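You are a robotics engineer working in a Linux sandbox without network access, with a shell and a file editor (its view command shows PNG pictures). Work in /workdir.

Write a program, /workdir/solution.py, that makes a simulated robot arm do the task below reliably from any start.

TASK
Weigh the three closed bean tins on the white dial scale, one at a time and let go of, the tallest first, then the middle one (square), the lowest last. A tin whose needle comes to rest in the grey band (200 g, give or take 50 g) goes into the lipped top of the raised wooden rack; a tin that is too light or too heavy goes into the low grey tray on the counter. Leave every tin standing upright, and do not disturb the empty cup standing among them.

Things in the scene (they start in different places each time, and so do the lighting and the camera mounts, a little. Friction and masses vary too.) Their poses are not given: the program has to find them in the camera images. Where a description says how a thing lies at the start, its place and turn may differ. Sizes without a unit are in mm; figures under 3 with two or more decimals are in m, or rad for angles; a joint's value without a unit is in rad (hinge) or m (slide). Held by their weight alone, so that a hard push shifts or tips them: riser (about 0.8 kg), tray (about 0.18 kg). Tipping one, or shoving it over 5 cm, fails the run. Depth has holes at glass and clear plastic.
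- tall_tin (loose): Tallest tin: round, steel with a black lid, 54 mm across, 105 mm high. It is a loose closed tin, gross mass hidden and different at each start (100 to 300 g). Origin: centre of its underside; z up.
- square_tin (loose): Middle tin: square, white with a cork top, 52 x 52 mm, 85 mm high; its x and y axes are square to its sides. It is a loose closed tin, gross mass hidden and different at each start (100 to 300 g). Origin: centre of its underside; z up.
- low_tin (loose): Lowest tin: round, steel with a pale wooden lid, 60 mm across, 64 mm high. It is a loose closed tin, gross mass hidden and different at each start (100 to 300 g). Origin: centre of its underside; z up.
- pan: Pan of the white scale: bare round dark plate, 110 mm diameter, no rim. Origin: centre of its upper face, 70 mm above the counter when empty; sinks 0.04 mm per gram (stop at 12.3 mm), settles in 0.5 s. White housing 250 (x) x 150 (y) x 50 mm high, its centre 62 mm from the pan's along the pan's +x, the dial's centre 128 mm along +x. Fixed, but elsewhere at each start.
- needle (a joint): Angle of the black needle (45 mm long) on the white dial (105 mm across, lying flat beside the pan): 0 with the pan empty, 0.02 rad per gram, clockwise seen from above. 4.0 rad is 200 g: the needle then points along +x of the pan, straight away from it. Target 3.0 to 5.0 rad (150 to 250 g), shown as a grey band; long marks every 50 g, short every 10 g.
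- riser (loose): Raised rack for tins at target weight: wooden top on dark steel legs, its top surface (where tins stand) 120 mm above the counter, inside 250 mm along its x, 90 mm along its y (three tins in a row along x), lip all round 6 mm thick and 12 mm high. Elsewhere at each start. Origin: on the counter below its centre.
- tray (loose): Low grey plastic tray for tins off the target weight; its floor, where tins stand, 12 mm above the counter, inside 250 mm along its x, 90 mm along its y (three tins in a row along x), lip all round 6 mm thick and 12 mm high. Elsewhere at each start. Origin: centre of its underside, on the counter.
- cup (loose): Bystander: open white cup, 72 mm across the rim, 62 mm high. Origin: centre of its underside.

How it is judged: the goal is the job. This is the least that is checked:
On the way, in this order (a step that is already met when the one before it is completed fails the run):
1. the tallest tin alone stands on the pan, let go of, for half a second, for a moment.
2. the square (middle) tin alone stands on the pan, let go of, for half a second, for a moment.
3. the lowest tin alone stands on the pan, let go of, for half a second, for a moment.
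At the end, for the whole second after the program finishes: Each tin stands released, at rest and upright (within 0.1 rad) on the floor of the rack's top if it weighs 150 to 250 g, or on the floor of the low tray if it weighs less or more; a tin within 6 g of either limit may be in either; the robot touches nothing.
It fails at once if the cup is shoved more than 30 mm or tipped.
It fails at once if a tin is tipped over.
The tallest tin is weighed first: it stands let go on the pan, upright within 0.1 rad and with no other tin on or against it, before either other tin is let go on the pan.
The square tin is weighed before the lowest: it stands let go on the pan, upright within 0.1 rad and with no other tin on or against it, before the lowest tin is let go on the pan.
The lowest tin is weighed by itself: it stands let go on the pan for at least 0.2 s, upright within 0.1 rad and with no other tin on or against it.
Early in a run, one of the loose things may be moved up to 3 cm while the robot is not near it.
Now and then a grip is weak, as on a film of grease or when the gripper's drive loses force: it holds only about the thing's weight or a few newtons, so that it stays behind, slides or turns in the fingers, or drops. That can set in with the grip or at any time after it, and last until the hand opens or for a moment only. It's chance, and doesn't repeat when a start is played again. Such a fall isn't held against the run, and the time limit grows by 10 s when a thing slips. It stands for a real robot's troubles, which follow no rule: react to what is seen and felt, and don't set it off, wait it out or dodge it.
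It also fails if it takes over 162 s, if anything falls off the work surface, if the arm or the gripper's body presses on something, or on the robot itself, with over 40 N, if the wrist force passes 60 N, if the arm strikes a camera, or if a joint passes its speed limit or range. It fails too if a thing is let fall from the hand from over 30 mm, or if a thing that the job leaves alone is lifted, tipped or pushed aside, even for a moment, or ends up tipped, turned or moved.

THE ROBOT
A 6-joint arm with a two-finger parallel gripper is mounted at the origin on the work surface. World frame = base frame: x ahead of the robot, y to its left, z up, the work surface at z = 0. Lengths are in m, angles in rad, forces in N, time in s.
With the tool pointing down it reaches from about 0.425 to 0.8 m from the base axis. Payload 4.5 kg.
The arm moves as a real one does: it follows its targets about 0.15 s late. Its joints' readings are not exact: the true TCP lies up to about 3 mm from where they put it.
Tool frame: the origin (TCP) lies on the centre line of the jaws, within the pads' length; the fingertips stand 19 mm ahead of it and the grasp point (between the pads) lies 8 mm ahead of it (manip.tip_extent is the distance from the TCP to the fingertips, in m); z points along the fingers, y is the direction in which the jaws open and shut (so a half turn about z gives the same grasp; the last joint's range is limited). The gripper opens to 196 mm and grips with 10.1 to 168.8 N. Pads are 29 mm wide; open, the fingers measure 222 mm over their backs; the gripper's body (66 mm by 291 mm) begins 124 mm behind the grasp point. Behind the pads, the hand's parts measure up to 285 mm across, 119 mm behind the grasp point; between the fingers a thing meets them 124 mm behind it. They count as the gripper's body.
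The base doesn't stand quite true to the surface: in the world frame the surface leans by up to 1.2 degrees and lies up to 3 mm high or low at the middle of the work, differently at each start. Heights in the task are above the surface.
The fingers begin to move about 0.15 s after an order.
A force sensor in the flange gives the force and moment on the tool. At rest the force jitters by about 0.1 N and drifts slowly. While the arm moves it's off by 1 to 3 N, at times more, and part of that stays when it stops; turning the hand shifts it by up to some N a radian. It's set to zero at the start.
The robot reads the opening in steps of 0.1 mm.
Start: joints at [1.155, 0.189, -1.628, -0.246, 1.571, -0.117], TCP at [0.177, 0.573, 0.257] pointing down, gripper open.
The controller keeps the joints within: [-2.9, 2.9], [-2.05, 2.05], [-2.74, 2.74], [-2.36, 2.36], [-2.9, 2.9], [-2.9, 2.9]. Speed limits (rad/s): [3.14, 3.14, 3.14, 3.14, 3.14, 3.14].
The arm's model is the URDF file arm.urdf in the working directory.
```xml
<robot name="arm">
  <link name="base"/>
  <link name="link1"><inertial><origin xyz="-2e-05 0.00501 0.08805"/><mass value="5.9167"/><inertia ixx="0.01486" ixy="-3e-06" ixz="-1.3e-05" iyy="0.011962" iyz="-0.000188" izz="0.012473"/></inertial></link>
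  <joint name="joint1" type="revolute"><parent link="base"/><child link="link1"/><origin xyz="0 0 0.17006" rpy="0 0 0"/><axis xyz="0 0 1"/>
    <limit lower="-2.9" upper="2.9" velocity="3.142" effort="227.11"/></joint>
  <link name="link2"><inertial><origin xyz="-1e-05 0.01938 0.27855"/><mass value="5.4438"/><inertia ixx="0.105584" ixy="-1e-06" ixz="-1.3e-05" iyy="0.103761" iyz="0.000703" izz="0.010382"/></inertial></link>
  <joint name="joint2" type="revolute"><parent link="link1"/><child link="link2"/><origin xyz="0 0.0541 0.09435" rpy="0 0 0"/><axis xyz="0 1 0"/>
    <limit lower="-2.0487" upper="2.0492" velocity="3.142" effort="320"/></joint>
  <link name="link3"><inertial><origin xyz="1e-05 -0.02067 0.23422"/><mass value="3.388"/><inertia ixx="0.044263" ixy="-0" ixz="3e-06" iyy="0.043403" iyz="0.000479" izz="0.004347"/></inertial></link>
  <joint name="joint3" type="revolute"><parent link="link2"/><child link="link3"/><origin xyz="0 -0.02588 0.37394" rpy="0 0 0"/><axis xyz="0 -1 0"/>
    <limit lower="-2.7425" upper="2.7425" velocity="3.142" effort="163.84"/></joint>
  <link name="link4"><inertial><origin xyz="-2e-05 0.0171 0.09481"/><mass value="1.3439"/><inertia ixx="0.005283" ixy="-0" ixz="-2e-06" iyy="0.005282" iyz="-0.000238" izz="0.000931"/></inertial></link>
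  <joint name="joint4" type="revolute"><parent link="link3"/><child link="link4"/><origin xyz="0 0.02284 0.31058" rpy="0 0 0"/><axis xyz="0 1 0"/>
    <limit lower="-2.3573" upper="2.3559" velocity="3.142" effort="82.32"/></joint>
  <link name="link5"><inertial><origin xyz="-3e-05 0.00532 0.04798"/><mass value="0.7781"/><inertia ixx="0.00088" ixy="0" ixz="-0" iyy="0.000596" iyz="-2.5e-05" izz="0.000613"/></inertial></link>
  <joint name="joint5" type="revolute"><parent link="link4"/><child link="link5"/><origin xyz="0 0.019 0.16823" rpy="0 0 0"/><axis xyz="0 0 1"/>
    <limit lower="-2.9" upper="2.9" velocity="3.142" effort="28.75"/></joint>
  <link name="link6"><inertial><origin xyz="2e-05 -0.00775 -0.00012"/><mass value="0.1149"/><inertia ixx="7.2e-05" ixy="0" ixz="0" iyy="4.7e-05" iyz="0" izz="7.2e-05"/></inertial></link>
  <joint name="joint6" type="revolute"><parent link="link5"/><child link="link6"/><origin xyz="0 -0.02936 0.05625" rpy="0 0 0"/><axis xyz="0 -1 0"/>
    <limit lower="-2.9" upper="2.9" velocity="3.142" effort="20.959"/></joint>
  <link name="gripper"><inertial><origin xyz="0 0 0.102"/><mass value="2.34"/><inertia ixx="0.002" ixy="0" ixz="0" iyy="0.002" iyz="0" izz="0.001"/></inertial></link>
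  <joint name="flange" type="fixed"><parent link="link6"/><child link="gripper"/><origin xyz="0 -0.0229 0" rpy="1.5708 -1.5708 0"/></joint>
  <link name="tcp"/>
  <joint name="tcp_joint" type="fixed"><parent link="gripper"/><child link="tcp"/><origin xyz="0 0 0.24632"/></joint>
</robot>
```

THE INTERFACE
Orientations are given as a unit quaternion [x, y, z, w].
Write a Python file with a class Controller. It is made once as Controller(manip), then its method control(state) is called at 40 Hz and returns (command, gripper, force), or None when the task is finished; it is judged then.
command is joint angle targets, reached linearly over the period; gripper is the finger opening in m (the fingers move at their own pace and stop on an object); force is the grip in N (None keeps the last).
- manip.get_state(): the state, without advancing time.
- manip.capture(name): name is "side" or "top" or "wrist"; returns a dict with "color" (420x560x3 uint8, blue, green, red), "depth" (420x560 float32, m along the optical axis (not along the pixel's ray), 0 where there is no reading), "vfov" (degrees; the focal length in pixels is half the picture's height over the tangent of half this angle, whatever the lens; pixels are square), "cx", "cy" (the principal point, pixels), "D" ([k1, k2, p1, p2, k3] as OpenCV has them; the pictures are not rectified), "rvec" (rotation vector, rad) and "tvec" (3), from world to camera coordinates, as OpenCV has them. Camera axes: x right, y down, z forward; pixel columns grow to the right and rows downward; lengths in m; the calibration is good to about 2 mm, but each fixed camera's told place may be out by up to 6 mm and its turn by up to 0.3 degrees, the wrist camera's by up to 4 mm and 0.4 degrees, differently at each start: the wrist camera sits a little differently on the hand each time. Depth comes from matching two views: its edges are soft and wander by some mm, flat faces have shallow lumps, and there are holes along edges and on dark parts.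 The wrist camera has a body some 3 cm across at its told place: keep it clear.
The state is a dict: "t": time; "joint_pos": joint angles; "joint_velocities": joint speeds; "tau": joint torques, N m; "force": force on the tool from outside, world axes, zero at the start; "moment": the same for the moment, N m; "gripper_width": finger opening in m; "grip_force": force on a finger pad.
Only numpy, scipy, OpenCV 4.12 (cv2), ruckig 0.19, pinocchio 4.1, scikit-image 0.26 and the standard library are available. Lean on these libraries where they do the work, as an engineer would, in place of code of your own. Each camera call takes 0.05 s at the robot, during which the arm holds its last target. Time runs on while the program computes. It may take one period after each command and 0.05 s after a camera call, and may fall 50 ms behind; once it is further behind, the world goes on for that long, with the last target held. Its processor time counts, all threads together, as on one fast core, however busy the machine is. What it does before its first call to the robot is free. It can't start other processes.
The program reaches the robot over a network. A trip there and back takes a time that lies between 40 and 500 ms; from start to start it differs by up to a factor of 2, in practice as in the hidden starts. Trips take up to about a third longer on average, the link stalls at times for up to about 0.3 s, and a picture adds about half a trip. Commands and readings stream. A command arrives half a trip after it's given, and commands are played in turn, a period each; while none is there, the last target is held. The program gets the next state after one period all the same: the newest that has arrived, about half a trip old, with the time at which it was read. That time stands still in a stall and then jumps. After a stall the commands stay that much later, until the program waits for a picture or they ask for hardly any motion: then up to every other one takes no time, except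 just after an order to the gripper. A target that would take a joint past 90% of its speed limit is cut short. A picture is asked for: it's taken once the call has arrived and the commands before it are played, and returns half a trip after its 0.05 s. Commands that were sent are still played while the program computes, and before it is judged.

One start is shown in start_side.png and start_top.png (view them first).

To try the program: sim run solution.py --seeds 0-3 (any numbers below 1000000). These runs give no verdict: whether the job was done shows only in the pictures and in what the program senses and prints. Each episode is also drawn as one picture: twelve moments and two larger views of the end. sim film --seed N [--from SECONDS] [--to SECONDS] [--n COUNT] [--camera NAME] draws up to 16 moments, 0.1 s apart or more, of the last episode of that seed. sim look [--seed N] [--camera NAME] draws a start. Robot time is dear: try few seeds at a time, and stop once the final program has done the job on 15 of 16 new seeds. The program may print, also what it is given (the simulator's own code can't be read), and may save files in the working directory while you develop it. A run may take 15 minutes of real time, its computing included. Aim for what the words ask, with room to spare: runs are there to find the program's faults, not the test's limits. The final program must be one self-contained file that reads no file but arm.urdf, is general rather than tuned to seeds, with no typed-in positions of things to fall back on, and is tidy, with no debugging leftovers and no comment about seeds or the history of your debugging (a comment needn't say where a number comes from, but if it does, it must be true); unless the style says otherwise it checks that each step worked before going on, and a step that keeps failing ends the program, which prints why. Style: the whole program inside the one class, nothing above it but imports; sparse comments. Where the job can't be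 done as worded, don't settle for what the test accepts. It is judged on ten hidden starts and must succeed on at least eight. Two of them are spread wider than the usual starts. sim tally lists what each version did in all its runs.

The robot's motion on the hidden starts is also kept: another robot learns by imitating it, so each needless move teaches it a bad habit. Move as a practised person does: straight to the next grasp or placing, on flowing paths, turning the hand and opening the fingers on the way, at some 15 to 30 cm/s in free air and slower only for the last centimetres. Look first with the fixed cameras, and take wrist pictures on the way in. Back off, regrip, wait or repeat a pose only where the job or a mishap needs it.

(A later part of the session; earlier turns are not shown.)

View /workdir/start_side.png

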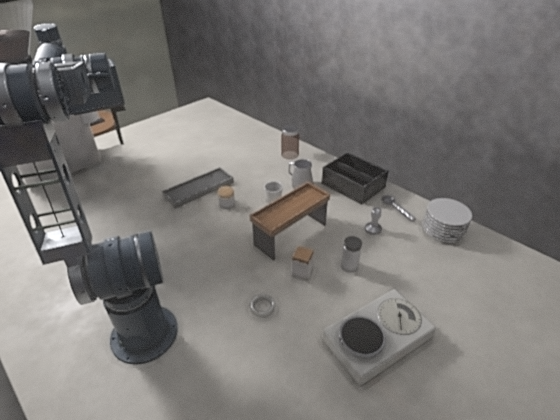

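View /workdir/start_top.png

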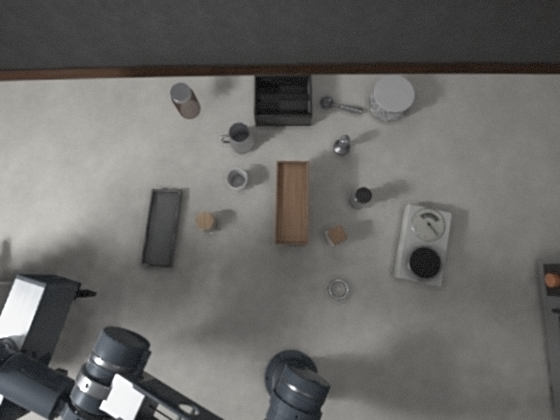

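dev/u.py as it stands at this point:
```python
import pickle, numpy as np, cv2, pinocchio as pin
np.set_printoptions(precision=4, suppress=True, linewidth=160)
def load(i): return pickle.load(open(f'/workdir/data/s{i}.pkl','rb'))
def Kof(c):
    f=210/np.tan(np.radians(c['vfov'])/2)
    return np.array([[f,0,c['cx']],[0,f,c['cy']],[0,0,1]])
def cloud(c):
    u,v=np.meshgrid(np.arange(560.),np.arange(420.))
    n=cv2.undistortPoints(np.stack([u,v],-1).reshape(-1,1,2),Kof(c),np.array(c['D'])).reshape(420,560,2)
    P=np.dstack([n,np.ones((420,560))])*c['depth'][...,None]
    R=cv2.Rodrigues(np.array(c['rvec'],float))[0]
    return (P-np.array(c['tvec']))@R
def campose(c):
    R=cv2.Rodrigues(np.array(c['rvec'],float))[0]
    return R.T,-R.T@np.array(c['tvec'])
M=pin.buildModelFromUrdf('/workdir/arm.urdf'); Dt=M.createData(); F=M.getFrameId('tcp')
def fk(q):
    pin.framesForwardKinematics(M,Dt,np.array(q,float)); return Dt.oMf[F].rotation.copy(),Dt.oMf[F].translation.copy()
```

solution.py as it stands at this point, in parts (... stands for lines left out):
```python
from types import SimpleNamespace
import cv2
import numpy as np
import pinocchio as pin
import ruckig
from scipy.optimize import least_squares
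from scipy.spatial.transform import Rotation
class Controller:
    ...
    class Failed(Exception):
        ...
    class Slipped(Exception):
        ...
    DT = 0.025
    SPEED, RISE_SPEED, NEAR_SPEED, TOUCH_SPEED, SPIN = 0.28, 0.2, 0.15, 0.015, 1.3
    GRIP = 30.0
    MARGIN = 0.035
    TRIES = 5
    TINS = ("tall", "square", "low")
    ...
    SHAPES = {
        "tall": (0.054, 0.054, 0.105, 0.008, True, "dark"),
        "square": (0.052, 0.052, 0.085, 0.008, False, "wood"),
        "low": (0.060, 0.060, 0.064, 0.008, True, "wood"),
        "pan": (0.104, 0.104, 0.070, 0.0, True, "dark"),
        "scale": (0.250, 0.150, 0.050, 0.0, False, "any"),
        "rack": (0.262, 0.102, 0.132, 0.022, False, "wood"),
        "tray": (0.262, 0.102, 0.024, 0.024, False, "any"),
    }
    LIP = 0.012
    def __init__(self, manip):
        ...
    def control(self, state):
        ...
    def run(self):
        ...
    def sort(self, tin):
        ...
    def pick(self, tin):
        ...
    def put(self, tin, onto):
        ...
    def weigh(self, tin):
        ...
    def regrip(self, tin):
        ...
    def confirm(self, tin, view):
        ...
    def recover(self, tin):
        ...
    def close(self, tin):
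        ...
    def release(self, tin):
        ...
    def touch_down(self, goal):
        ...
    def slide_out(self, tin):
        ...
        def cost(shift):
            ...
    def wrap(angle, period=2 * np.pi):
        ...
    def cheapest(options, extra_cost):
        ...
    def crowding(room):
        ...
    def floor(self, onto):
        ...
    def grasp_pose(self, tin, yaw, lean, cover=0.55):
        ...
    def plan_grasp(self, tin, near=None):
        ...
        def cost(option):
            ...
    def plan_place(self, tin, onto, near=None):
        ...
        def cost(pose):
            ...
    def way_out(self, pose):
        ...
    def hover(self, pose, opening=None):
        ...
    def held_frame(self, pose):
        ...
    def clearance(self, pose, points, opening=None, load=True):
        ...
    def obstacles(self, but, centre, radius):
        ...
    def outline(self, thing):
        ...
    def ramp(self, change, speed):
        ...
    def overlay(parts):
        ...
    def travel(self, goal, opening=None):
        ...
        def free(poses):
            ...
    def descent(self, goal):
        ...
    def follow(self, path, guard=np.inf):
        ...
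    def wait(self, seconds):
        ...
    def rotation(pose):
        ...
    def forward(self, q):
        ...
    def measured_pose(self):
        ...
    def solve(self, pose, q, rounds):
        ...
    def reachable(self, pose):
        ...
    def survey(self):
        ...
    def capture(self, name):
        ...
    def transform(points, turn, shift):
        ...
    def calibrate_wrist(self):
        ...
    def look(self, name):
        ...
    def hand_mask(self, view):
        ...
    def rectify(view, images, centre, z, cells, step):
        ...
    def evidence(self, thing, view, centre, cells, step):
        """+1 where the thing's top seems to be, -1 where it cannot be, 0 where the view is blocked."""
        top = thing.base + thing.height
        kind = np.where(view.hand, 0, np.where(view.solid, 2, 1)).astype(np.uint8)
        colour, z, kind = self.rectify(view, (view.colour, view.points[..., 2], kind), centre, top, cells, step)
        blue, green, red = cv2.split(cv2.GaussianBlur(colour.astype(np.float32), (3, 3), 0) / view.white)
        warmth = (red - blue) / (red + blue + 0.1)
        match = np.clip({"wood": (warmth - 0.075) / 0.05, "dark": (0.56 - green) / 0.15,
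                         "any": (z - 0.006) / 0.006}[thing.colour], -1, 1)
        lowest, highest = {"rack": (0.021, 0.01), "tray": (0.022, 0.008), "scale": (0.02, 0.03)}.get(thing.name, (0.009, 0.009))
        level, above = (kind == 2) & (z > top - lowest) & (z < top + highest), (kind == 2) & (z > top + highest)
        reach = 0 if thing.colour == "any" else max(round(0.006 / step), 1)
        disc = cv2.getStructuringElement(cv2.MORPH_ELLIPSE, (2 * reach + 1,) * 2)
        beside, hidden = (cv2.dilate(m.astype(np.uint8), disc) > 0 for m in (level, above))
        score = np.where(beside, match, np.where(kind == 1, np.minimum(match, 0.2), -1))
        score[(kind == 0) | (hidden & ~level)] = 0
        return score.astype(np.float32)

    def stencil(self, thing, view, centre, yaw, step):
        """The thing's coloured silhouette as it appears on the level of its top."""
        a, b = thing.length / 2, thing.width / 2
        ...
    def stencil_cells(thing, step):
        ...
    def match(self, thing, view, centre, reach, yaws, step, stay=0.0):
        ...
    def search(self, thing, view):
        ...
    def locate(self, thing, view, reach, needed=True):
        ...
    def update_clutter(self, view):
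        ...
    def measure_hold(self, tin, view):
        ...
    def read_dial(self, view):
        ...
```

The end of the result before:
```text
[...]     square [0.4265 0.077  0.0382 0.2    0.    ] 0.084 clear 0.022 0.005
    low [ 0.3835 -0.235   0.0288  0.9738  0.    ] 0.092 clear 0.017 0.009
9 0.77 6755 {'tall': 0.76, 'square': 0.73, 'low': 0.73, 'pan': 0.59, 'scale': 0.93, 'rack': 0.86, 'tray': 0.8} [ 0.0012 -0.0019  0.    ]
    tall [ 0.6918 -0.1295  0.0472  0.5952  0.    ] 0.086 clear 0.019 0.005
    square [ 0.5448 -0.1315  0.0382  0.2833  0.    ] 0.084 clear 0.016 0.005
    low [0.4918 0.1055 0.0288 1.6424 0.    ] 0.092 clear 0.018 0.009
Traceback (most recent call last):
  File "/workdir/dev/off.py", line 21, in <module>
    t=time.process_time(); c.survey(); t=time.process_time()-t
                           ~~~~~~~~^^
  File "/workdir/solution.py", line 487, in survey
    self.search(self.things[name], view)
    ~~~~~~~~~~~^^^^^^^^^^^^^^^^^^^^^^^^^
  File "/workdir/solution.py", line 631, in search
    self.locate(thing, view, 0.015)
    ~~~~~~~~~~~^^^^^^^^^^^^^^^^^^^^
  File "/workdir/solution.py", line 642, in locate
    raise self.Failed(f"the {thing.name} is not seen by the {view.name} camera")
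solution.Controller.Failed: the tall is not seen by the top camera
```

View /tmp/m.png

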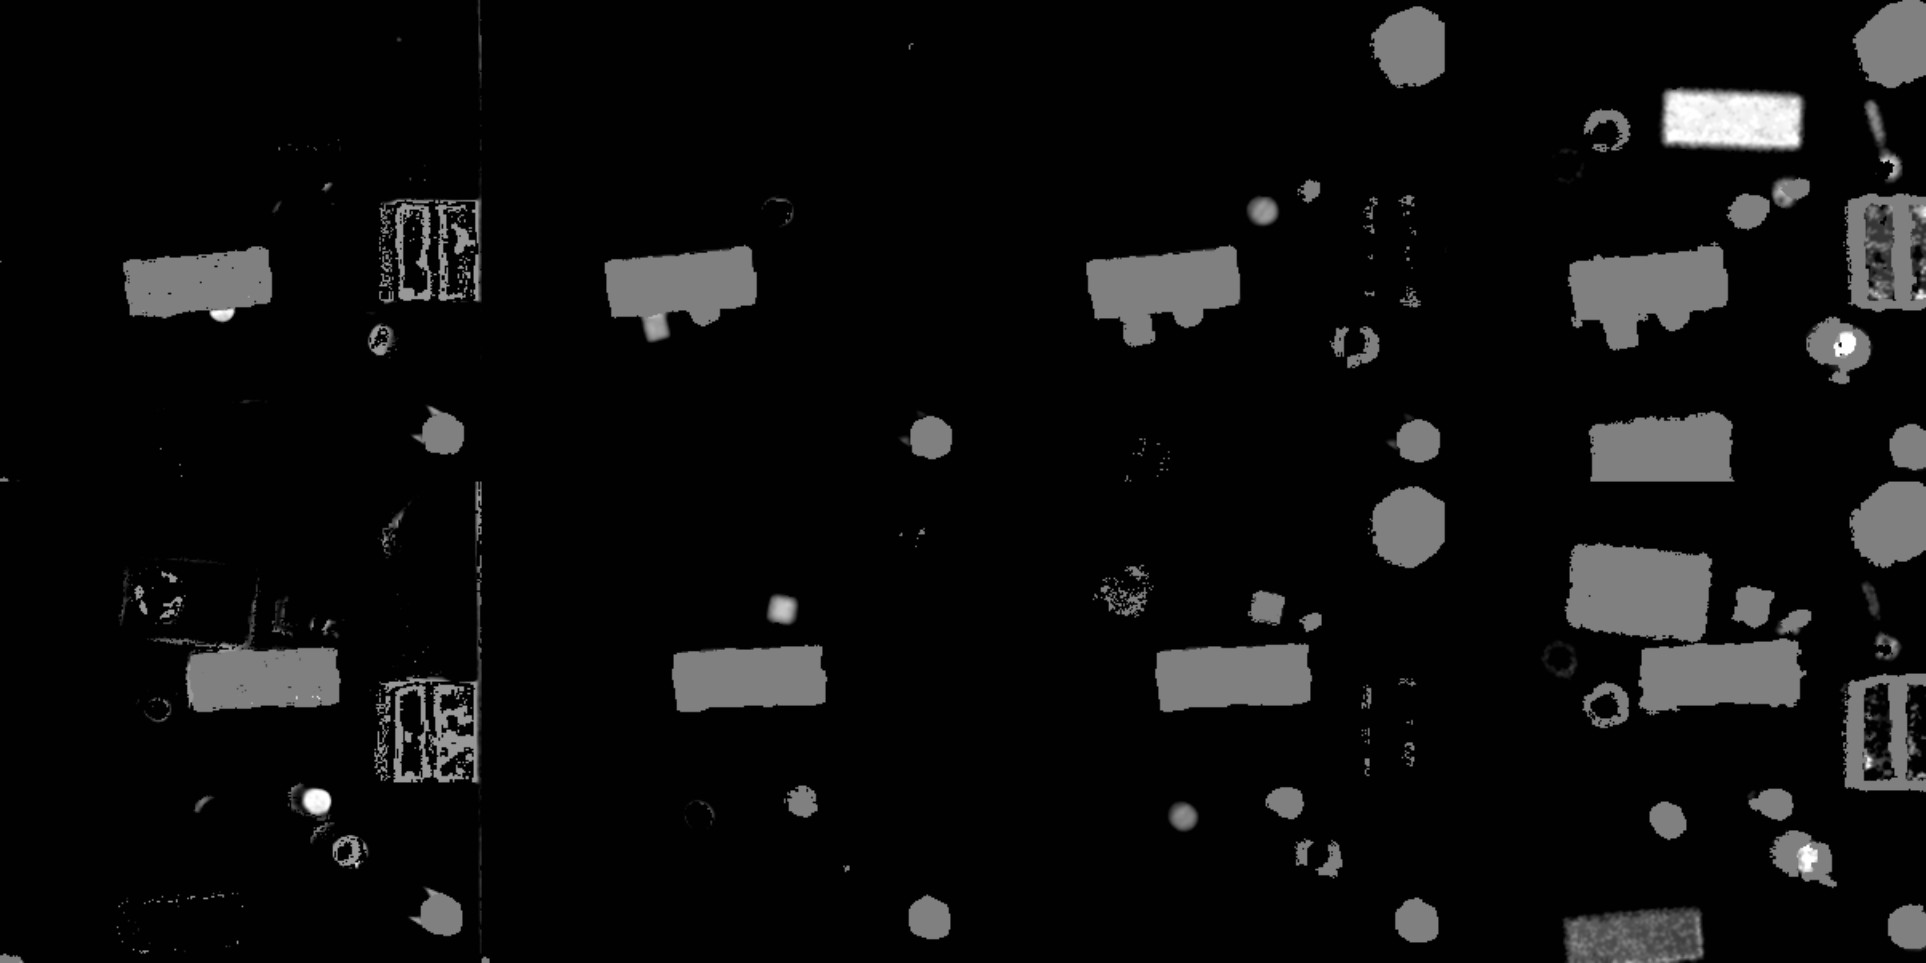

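```bash
cd /workdir; python3 - <<'E'
s=open('solution.py').read()
a=s.index('        warmth = (red - blue)'); b=s.index('        reach = 0 if thing.colour')
s=s[:a]+'''        lowest, highest = {"rack": (0.021, 0.01), "tray": (0.022, 0.008), "scale": (0.02, 0.03)}.get(thing.name, (0.009, 0.009))
        level, above = (kind == 2) & (z > top - lowest) & (z < top + highest), (kind == 2) & (z > top + highest)
        if thing.colour == "wood":
            match = ((red - blue) / (red + blue + 0.1) - 0.075) / 0.05
        elif thing.colour == "dark":
            tone = np.where(level, cv2.GaussianBlur(green, (0, 0), 0.003 / step), 0.55)
            tone = cv2.erode(tone, np.ones((2 * round(0.02 / step) + 1,) * 2, np.uint8))
            match = (tone + 0.2 - green) / 0.12
        else:
            match = (z - 0.006) / 0.006
        match = np.clip(match, -1, 1)
'''+s[b:]
open('solution.py','w').write(s)
E
OMP_NUM_THREADS=1 OPENBLAS_NUM_THREADS=1 python3 dev/off.py | grep -v clear
```

View /tmp/m.png

```text
0 0.65 6585 {'tall': 0.32, 'square': 0.65, 'low': 0.71, 'pan': 0.58, 'scale': 0.93, 'rack': 0.92, 'tray': 0.81} [ 0.003  -0.0013  0.    ]
1 0.61 6717 {'tall': 0.65, 'square': 0.72, 'low': 0.72, 'pan': 0.72, 'scale': 0.9, 'rack': 0.89, 'tray': 0.73} [0.0022 0.0025 0.    ]
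2 0.67 7390 {'tall': 0.56, 'square': 0.61, 'low': 0.8, 'pan': 0.83, 'scale': 0.87, 'rack': 0.88, 'tray': 0.84} [ 0.0037 -0.0011  0.    ]
3 0.66 6775 {'tall': 0.83, 'square': 0.54, 'low': 0.66, 'pan': 0.58, 'scale': 0.93, 'rack': 0.85, 'tray': 0.83} [ 0.0005 -0.0003  0.    ]
4 0.66 6987 {'tall': 0.87, 'square': 0.63, 'low': 0.73, 'pan': 0.74, 'scale': 0.88, 'rack': 0.85, 'tray': 0.73} [-0.0002 -0.0004  0.    ]
5 0.79 6910 {'tall': 0.73, 'square': 0.8, 'low': 0.61, 'pan': 0.76, 'scale': 0.89, 'rack': 0.87, 'tray': 0.81} [-0.0019 -0.0015  0.    ]
6 0.69 7006 {'tall': 0.76, 'square': 0.49, 'low': 0.61, 'pan': 0.87, 'scale': 0.92, 'rack': 0.93, 'tray': 0.78} [ 0.001  -0.0016  0.    ]
7 0.71 6231 {'tall': 0.72, 'square': 0.62, 'low': 0.86, 'pan': 0.57, 'scale': 0.95, 'rack': 0.87, 'tray': 0.77} [0.0009 0.0007 0.    ]
8 0.68 7562 {'tall': 0.59, 'square': 0.6, 'low': 0.68, 'pan': 0.64, 'scale': 0.89, 'rack': 0.82, 'tray': 0.83} [0.0017 0.0007 0.    ]
9 0.71 6755 {'tall': 0.71, 'square': 0.73, 'low': 0.73, 'pan': 0.59, 'scale': 0.93, 'rack': 0.86, 'tray': 0.8} [ 0.0012 -0.0019  0.    ]
10 0.68 7819 {'tall': 0.91, 'square': 0.68, 'low': 0.72, 'pan': 0.65, 'scale': 0.95, 'rack': 0.9, 'tray': 0.82} [0.003  0.0022 0.    ]
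11 0.68 6715 {'tall': 0.63, 'square': 0.58, 'low': 0.82, 'pan': 0.74, 'scale': 0.91, 'rack': 0.89, 'tray': 0.79} [ 0.004  -0.0019  0.    ]
```

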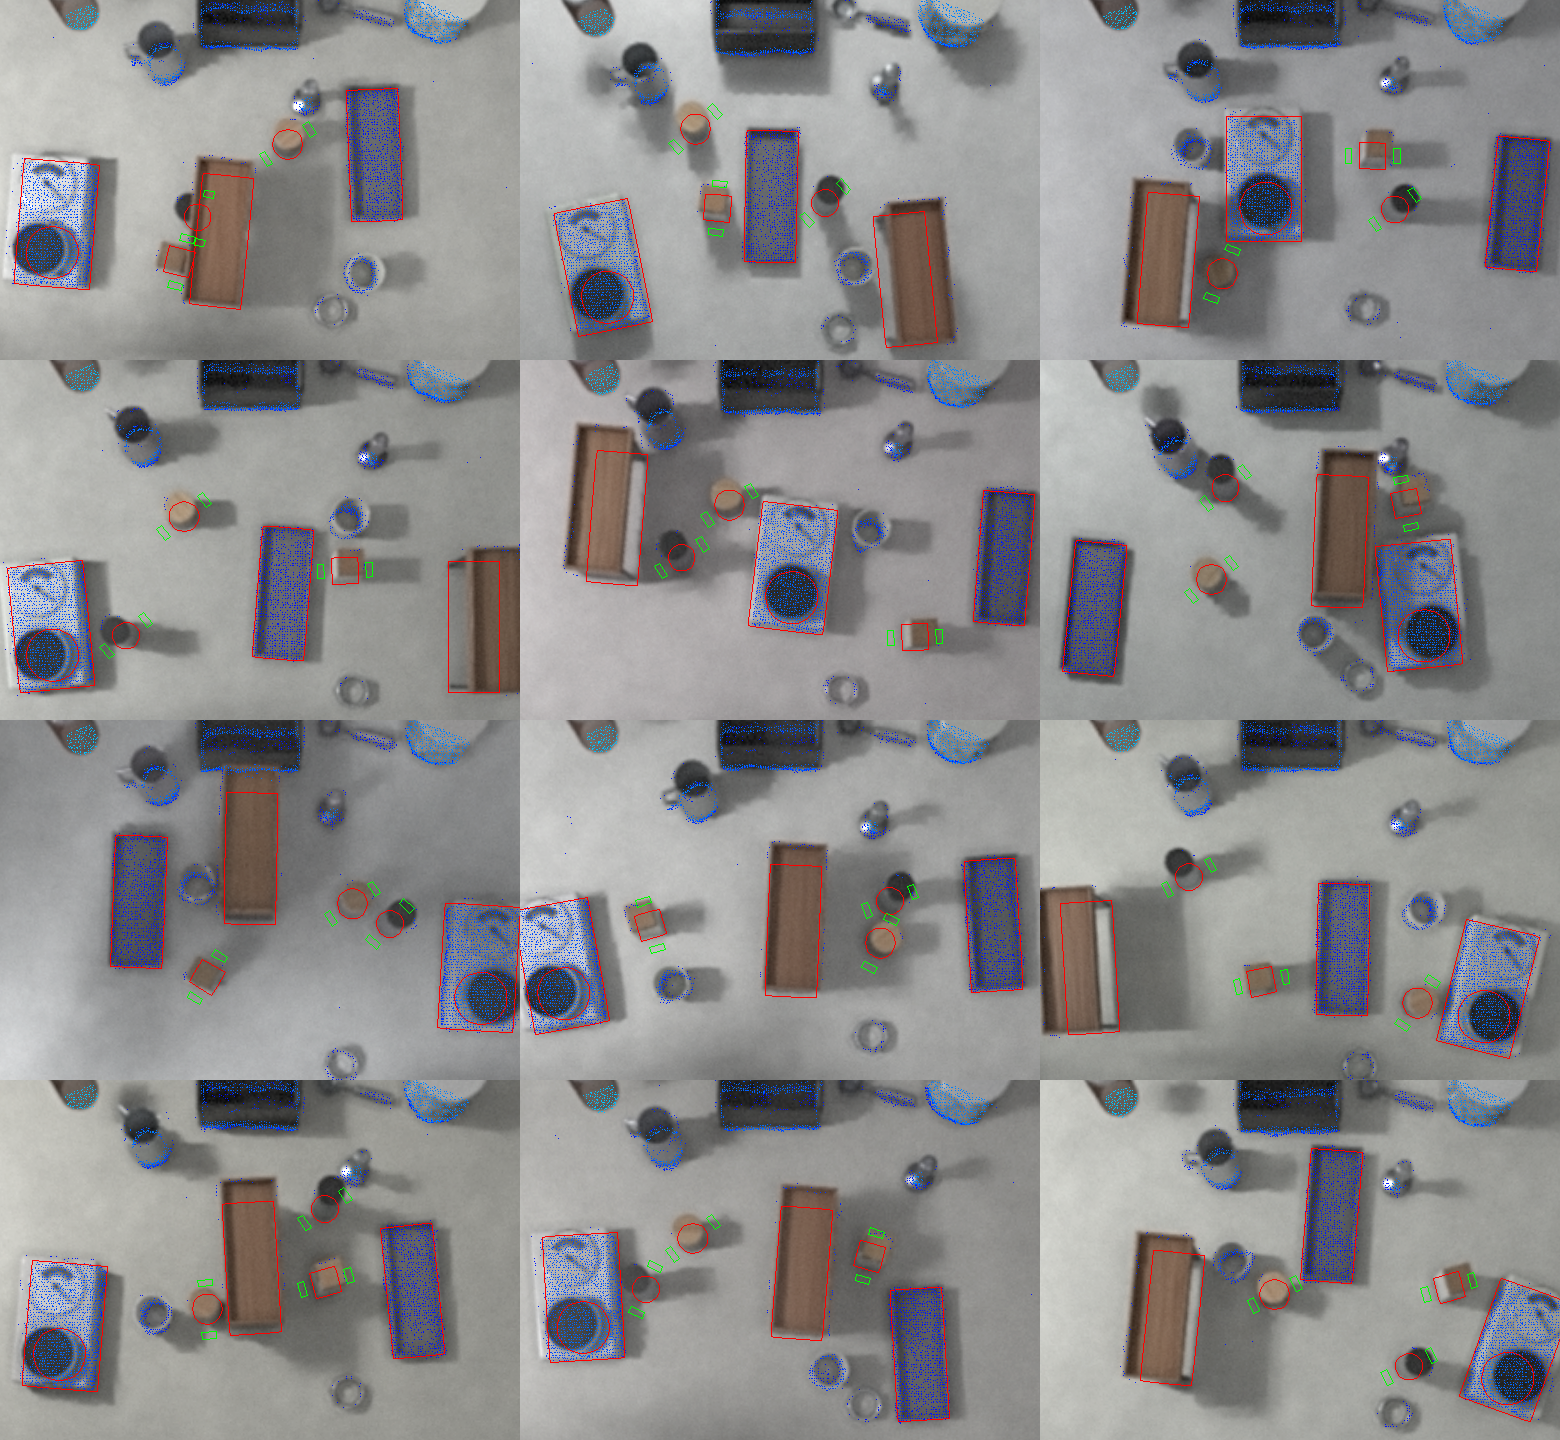

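```bash
cd /workdir; mkdir -p logs; cat > dev/tail.py <<'E'

import pickle, time, copy, traceback
_Base = Controller
class _Spy:
    def __init__(s, m, owner): s.m = m; s.o = owner; s.tip_extent = m.tip_extent
    def get_state(s): return s.m.get_state()
    def capture(s, n):
        o = s.o
        snap = {k: copy.deepcopy(v) for k, v in o.__dict__.items() if k not in ('manip','model','data','job','rays','log')}
        shot = s.m.capture(n)
        o.log['shots'].append(dict(name=n, shot=shot, snap=snap, t=o.state['t'], stack=o.stack(), after=s.m.get_state()))
        return shot
class Controller(_Base):
    def __init__(self, manip):
        self.log = dict(shots=[], ticks=[], ev=[])
        super().__init__(_Spy(manip, self))
    def stack(self):
        import sys
        f = sys._getframe(); out = []
        while f: out.append(f.f_code.co_name); f = f.f_back
        return [n for n in out[::-1] if hasattr(_Base, n) and n not in ('control','run','stack','capture')]
    def note(self, *a):
        self.log['ev'].append((self.state['t'],) + a)
    def locate(self, thing, view, *a, **k):
        before = None if thing.xy is None else np.r_[thing.xy, thing.yaw]
        r = super().locate(thing, view, *a, **k)
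        self.note('locate', thing.name, view.name, r, np.r_[thing.xy, thing.yaw].round(4), 'moved', ((np.r_[thing.xy, thing.yaw]-before)*1000).round(1))
        return r
    def read_dial(self, view):
        g = super().read_dial(view); self.note('dial', g); return g
    def plan_grasp(self, tin, *a, **k):
        g = super().plan_grasp(tin, *a, **k); self.note('grasp', tin.name, g[0].round(3), round(g[1],3)); return g
    def measure_hold(self, tin, view):
        b = np.r_[self.held.foot, self.held.lean]; r = super().measure_hold(tin, view)
        self.note('hold', (b*1000).round(1), (np.r_[self.held.foot, self.held.lean]*1000).round(1)); return r
    def control(self, state):
        t0 = time.process_time()
        try: r = super().control(state)
        except Exception: traceback.print_exc(); print(traceback.format_exc()); r = None
        g = self.job; names = []
        while g is not None and hasattr(g, 'gi_code'): names.append(g.gi_code.co_name); g = g.gi_yieldfrom
        self.log['ticks'].append(dict(state=state, cmd=r, pose=getattr(self,'pose',None), names=names[1:], cpu=time.process_time()-t0,
             level=self.level, origin=self.origin))
        n = len(self.log['ticks'])
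        if not hasattr(self, 'fname'):
            self.fname = 'logs/r%d.pkl' % time.time_ns(); print('LOG', self.fname); self.fh = None
        self.flush(r is None)
        return r
    def flush(self, last):
        L = self.log; k = L.setdefault('k', [0,0,0])
        if last or len(L['ticks']) - k[1] >= 10 or len(L['shots']) > k[0]:
            with open(self.fname, 'ab') as f: pickle.dump((L['shots'][k[0]:], L['ticks'][k[1]:], L['ev'][k[2]:]), f)
            L['k'] = [len(L['shots']), len(L['ticks']), len(L['ev'])]
E
cat > dev/go.sh <<'E'
#!/bin/bash
cd /workdir; cat solution.py dev/tail.py > dbg.py
sim run dbg.py --seeds $1 | tee /tmp/out.txt
python3 - <<'P'
import re,os
seed=None
for l in open('/tmp/out.txt'):
    m=re.match(r'seed (\d+)',l)
    if m: seed=m.group(1)
    m=re.search(r'LOG (\S+)',l)
    if m and os.path.exists(m.group(1)): os.rename(m.group(1),f'logs/s{seed}.pkl')
P
E
chmod +x dev/go.sh; cat >> dev/u.py <<'E'
def log(seed):
    S,T,E=[],[],[]
    with open(f'/workdir/logs/s{seed}.pkl','rb') as f:
        while True:
            try: a,b,c=pickle.load(f)
            except EOFError: break
            S+=a;T+=b;E+=c
    return S,T,E
E
time dev/go.sh 3
```

```text
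seed 3: ran (29.34 s, 0.77 s of it while the program computed)
  peaks (forces smoothed over 0.04 s; joint_speed as a share of its limit): {'wrist_N': 14.99, 'joint_speed': 0.27}
  printed:
    LOG logs/r1799225583972521904.pkl
    tall tin: 185 g, in the rack
    stopped: the rack is not seen by the wrist camera
seed 3 drawn, picture: /workdir/pics/film_13_3.png
1 run

real	0m58.852s
user	0m0.074s
sys	0m0.014s
```

View /workdir/pics/film_13_3.png

```bash
cd /workdir; cat > dev/show.py <<'E'
from u import *
import sys
S,T,E=log(int(sys.argv[1]))
for e in E: print(round(e[0],2),*e[1:])
if len(sys.argv)>2:
  last=None
  for k in T:
    n='/'.join(k['names'])
    if n!=last: print(round(k['state']['t'],2),n,k['pose'].round(3),'w',round(k['state']['gripper_width'],4),'fz',round(k['state']['force'][2],1))
    last=n
print('cpu>40ms',[(round(k['state']['t'],1),round(k['cpu'],2)) for k in T if k['cpu']>.04])
ims=[]
for i,s in enumerate(S):
    if i<2: continue
    im=s['shot']['color'][:300].copy() if s['name']=='wrist' else s['shot']['color'][60:360].copy()
    cv2.putText(im,f"{i} {s['t']:.1f} "+'/'.join(s['stack'][1:]),(5,292),0,.5,(0,255,255)); ims.append(im)
while len(ims)%3: ims.append(ims[0]*0)
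cv2.imwrite('/tmp/m.png',np.vstack([np.hstack(ims[i:i+3]) for i in range(0,len(ims),3)]))
E
python3 dev/show.py 3 v
```

View /tmp/m.png

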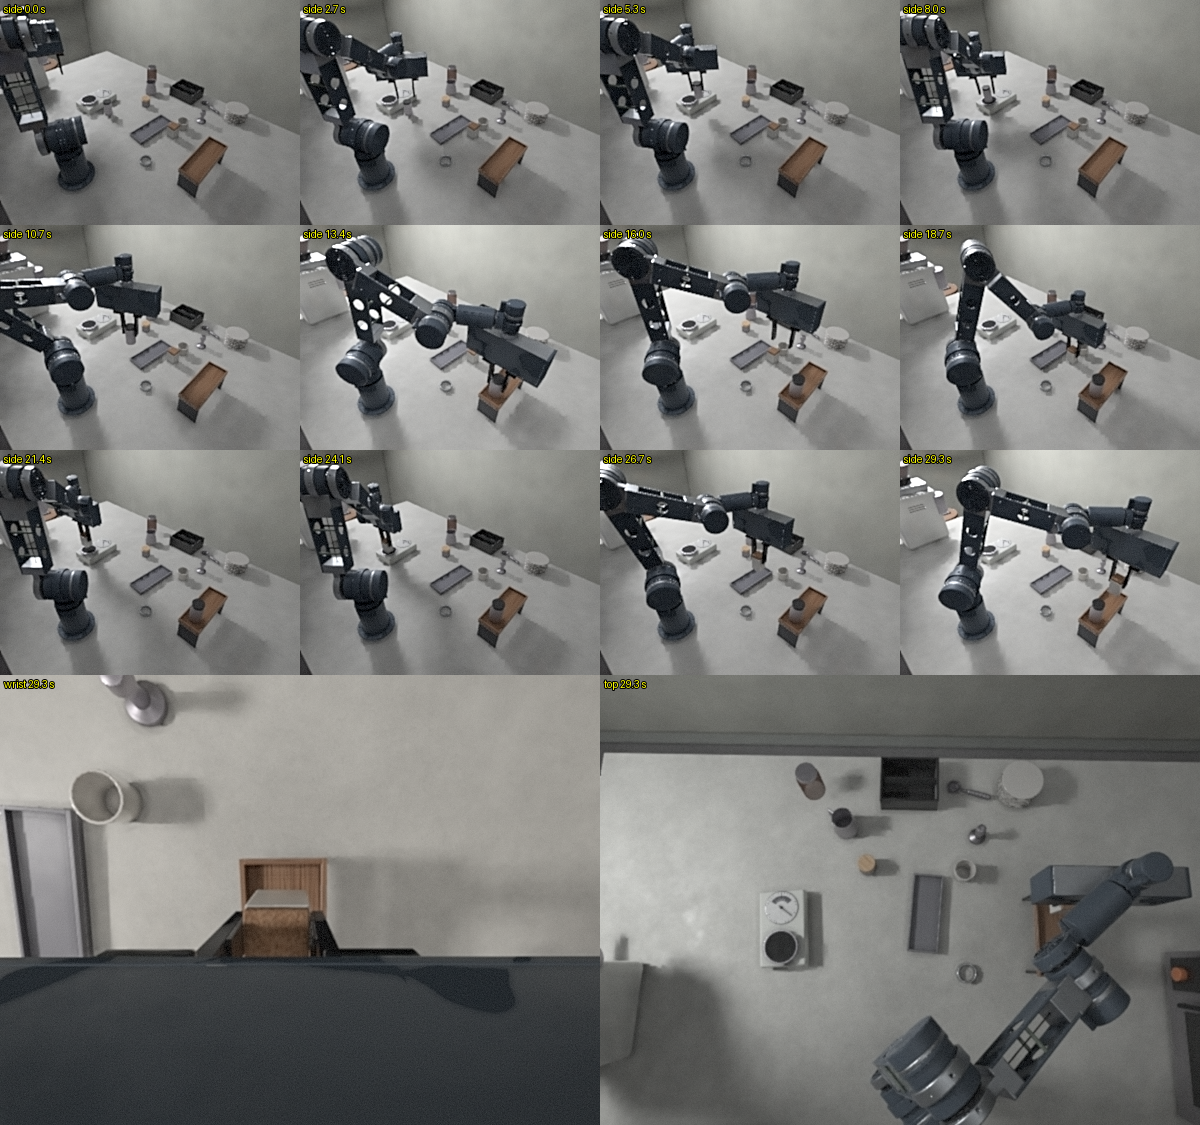

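```text
0.0 locate rack top True [ 0.4169 -0.4284  0.    ] moved [ 0. -4.  0.]
0.0 locate tray top True [ 0.4829 -0.0464 -0.08  ] moved [  2.   2. -80.]
0.0 locate scale top True [0.4169 0.4156 0.1   ] moved [  0.   0. 100.]
0.0 locate tall top True [0.3989 0.2676 0.    ] moved [2. 0. 0.]
0.0 locate square top True [ 0.5289 -0.1704  0.0333] moved [   0.    -2.  -166.7]
0.0 locate low top True [0.6369 0.1516 0.    ] moved [0. 0. 0.]
0.0 locate pan top True [0.3599 0.4146 0.    ] moved [-57.  -1.   0.]
0.0 grasp tall [0.399 0.268 0.047 0.948 0.   ] 0.086
2.47 locate rack wrist False [ 0.4169 -0.4284  0.    ] moved [0. 0. 0.]
2.47 locate tall wrist True [0.4009 0.2716 0.    ] moved [2. 4. 0.]
2.47 grasp tall [0.401 0.272 0.047 0.948 0.   ] 0.086
5.66 hold [-0.   0.  47.2 -0. ] [-0.   0.  47.2 -0. ]
5.66 locate pan wrist True [0.3549 0.4176 0.1   ] moved [-5.  3.  0.]
7.43 dial 176.17853526835424
7.65 dial 180.54185839834005
7.83 dial 183.59618458933014
8.03 dial 184.9051815283259
8.03 locate tall wrist True [0.3549 0.4176 0.85  ] moved [0. 0. 0.]
12.21 hold [-0.   0.  50.9 -0. ] [-0.   0.  50.9 -0. ]
12.21 locate rack wrist True [ 0.4149 -0.4244  0.    ] moved [-2.  4.  0.]
13.97 locate tall wrist True [ 0.3459 -0.4254 -0.    ] moved [ 9. -1.  0.]
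13.97 grasp square [ 0.529 -0.17   0.038  0.033  0.   ] 0.084
16.32 locate rack wrist False [ 0.4149 -0.4244  0.    ] moved [0. 0. 0.]
16.32 locate square wrist True [ 0.5319 -0.1644  0.0333] moved [3. 6. 0.]
16.32 grasp square [ 0.532 -0.164  0.038  0.033  0.   ] 0.084
21.18 hold [ 0.   0.  38.3  0. ] [ 0.   0.  38.3  0. ]
21.18 locate pan wrist True [0.3539 0.4206 0.1   ] moved [-1.  3.  0.]
22.95 dial 233.00708017347054
23.15 dial 240.86106180744497
23.34 dial 245.22438493743087
23.53 dial 246.9697141894251
23.53 locate square wrist True [0.3519 0.4216 0.1   ] moved [-2.  1.  0.]
27.82 hold [-1.9 -0.  44.4  0. ] [-1.9 -0.  44.4  0. ]
0.0 sort/pick/travel/follow [0.181 0.574 0.244 1.272 0.009] w 0.1965 fz 0.0
2.47 sort/pick/follow [0.399 0.268 0.133 0.948 0.   ] w 0.0861 fz -1.8
3.75 sort/pick/close/wait/follow [ 0.401  0.272  0.047  0.948 -0.   ] w 0.086 fz -1.3
4.2 sort/put/travel/follow [ 0.401  0.272  0.047  0.948 -0.   ] w 0.0536 fz -0.1
5.66 sort/put/follow [ 0.36   0.415  0.157  0.85  -0.   ] w 0.0536 fz -2.4
6.61 sort/put/release/wait/follow [ 0.355  0.418  0.113  0.85  -0.   ] w 0.0536 fz -2.1
6.93 sort/weigh/wait/follow [ 0.355  0.418  0.113  0.85  -0.   ] w 0.0703 fz -0.1
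8.03 sort/regrip/close/wait/follow [ 0.355  0.418  0.114  0.85  -0.   ] w 0.078 fz -0.0
8.56 sort/put/travel/follow [ 0.355  0.418  0.114  0.85  -0.   ] w 0.0536 fz -0.7
12.21 sort/put/touch_down/follow [ 0.339 -0.428  0.223 -0.    -0.   ] w 0.0536 fz -2.0
13.62 sort/put/release/wait/follow [ 0.337 -0.424  0.171 -0.    -0.   ] w 0.0536 fz 3.0
13.97 sort/pick/travel/follow [ 0.337 -0.424  0.171 -0.    -0.   ] w 0.0703 fz -0.8
16.32 sort/pick/follow [ 0.529 -0.17   0.118  0.033 -0.   ] w 0.084 fz -1.4
17.77 sort/pick/close/wait/follow [ 0.532 -0.164  0.038  0.033  0.   ] w 0.084 fz -2.2
18.23 sort/put/travel/follow [ 0.532 -0.164  0.038  0.033  0.   ] w 0.0519 fz 1.7
21.18 sort/put/follow [0.355 0.418 0.146 0.1   0.   ] w 0.0519 fz -3.3
22.09 sort/put/release/wait/follow [0.354 0.421 0.104 0.1   0.   ] w 0.0519 fz -4.5
22.45 sort/weigh/wait/follow [0.354 0.421 0.104 0.1   0.   ] w 0.0709 fz 0.2
23.53 sort/regrip/close/wait/follow [0.354 0.421 0.105 0.1   0.   ] w 0.076 fz -0.2
24.14 sort/put/travel/follow [0.354 0.421 0.105 0.1   0.   ] w 0.0519 fz -0.4
27.82  [ 0.495 -0.424  0.217 -0.     0.   ] w 0.0519 fz -2.6
cpu>40ms [(0.0, 0.89), (2.5, 0.29), (5.7, 0.1), (7.4, 0.05), (7.7, 0.1), (7.8, 0.06), (8.0, 0.07), (8.6, 0.06), (12.2, 0.2), (14.0, 0.06), (16.3, 0.18), (21.2, 0.09), (23.1, 0.07), (23.5, 0.17), (24.1, 0.06), (27.8, 0.16)]
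```

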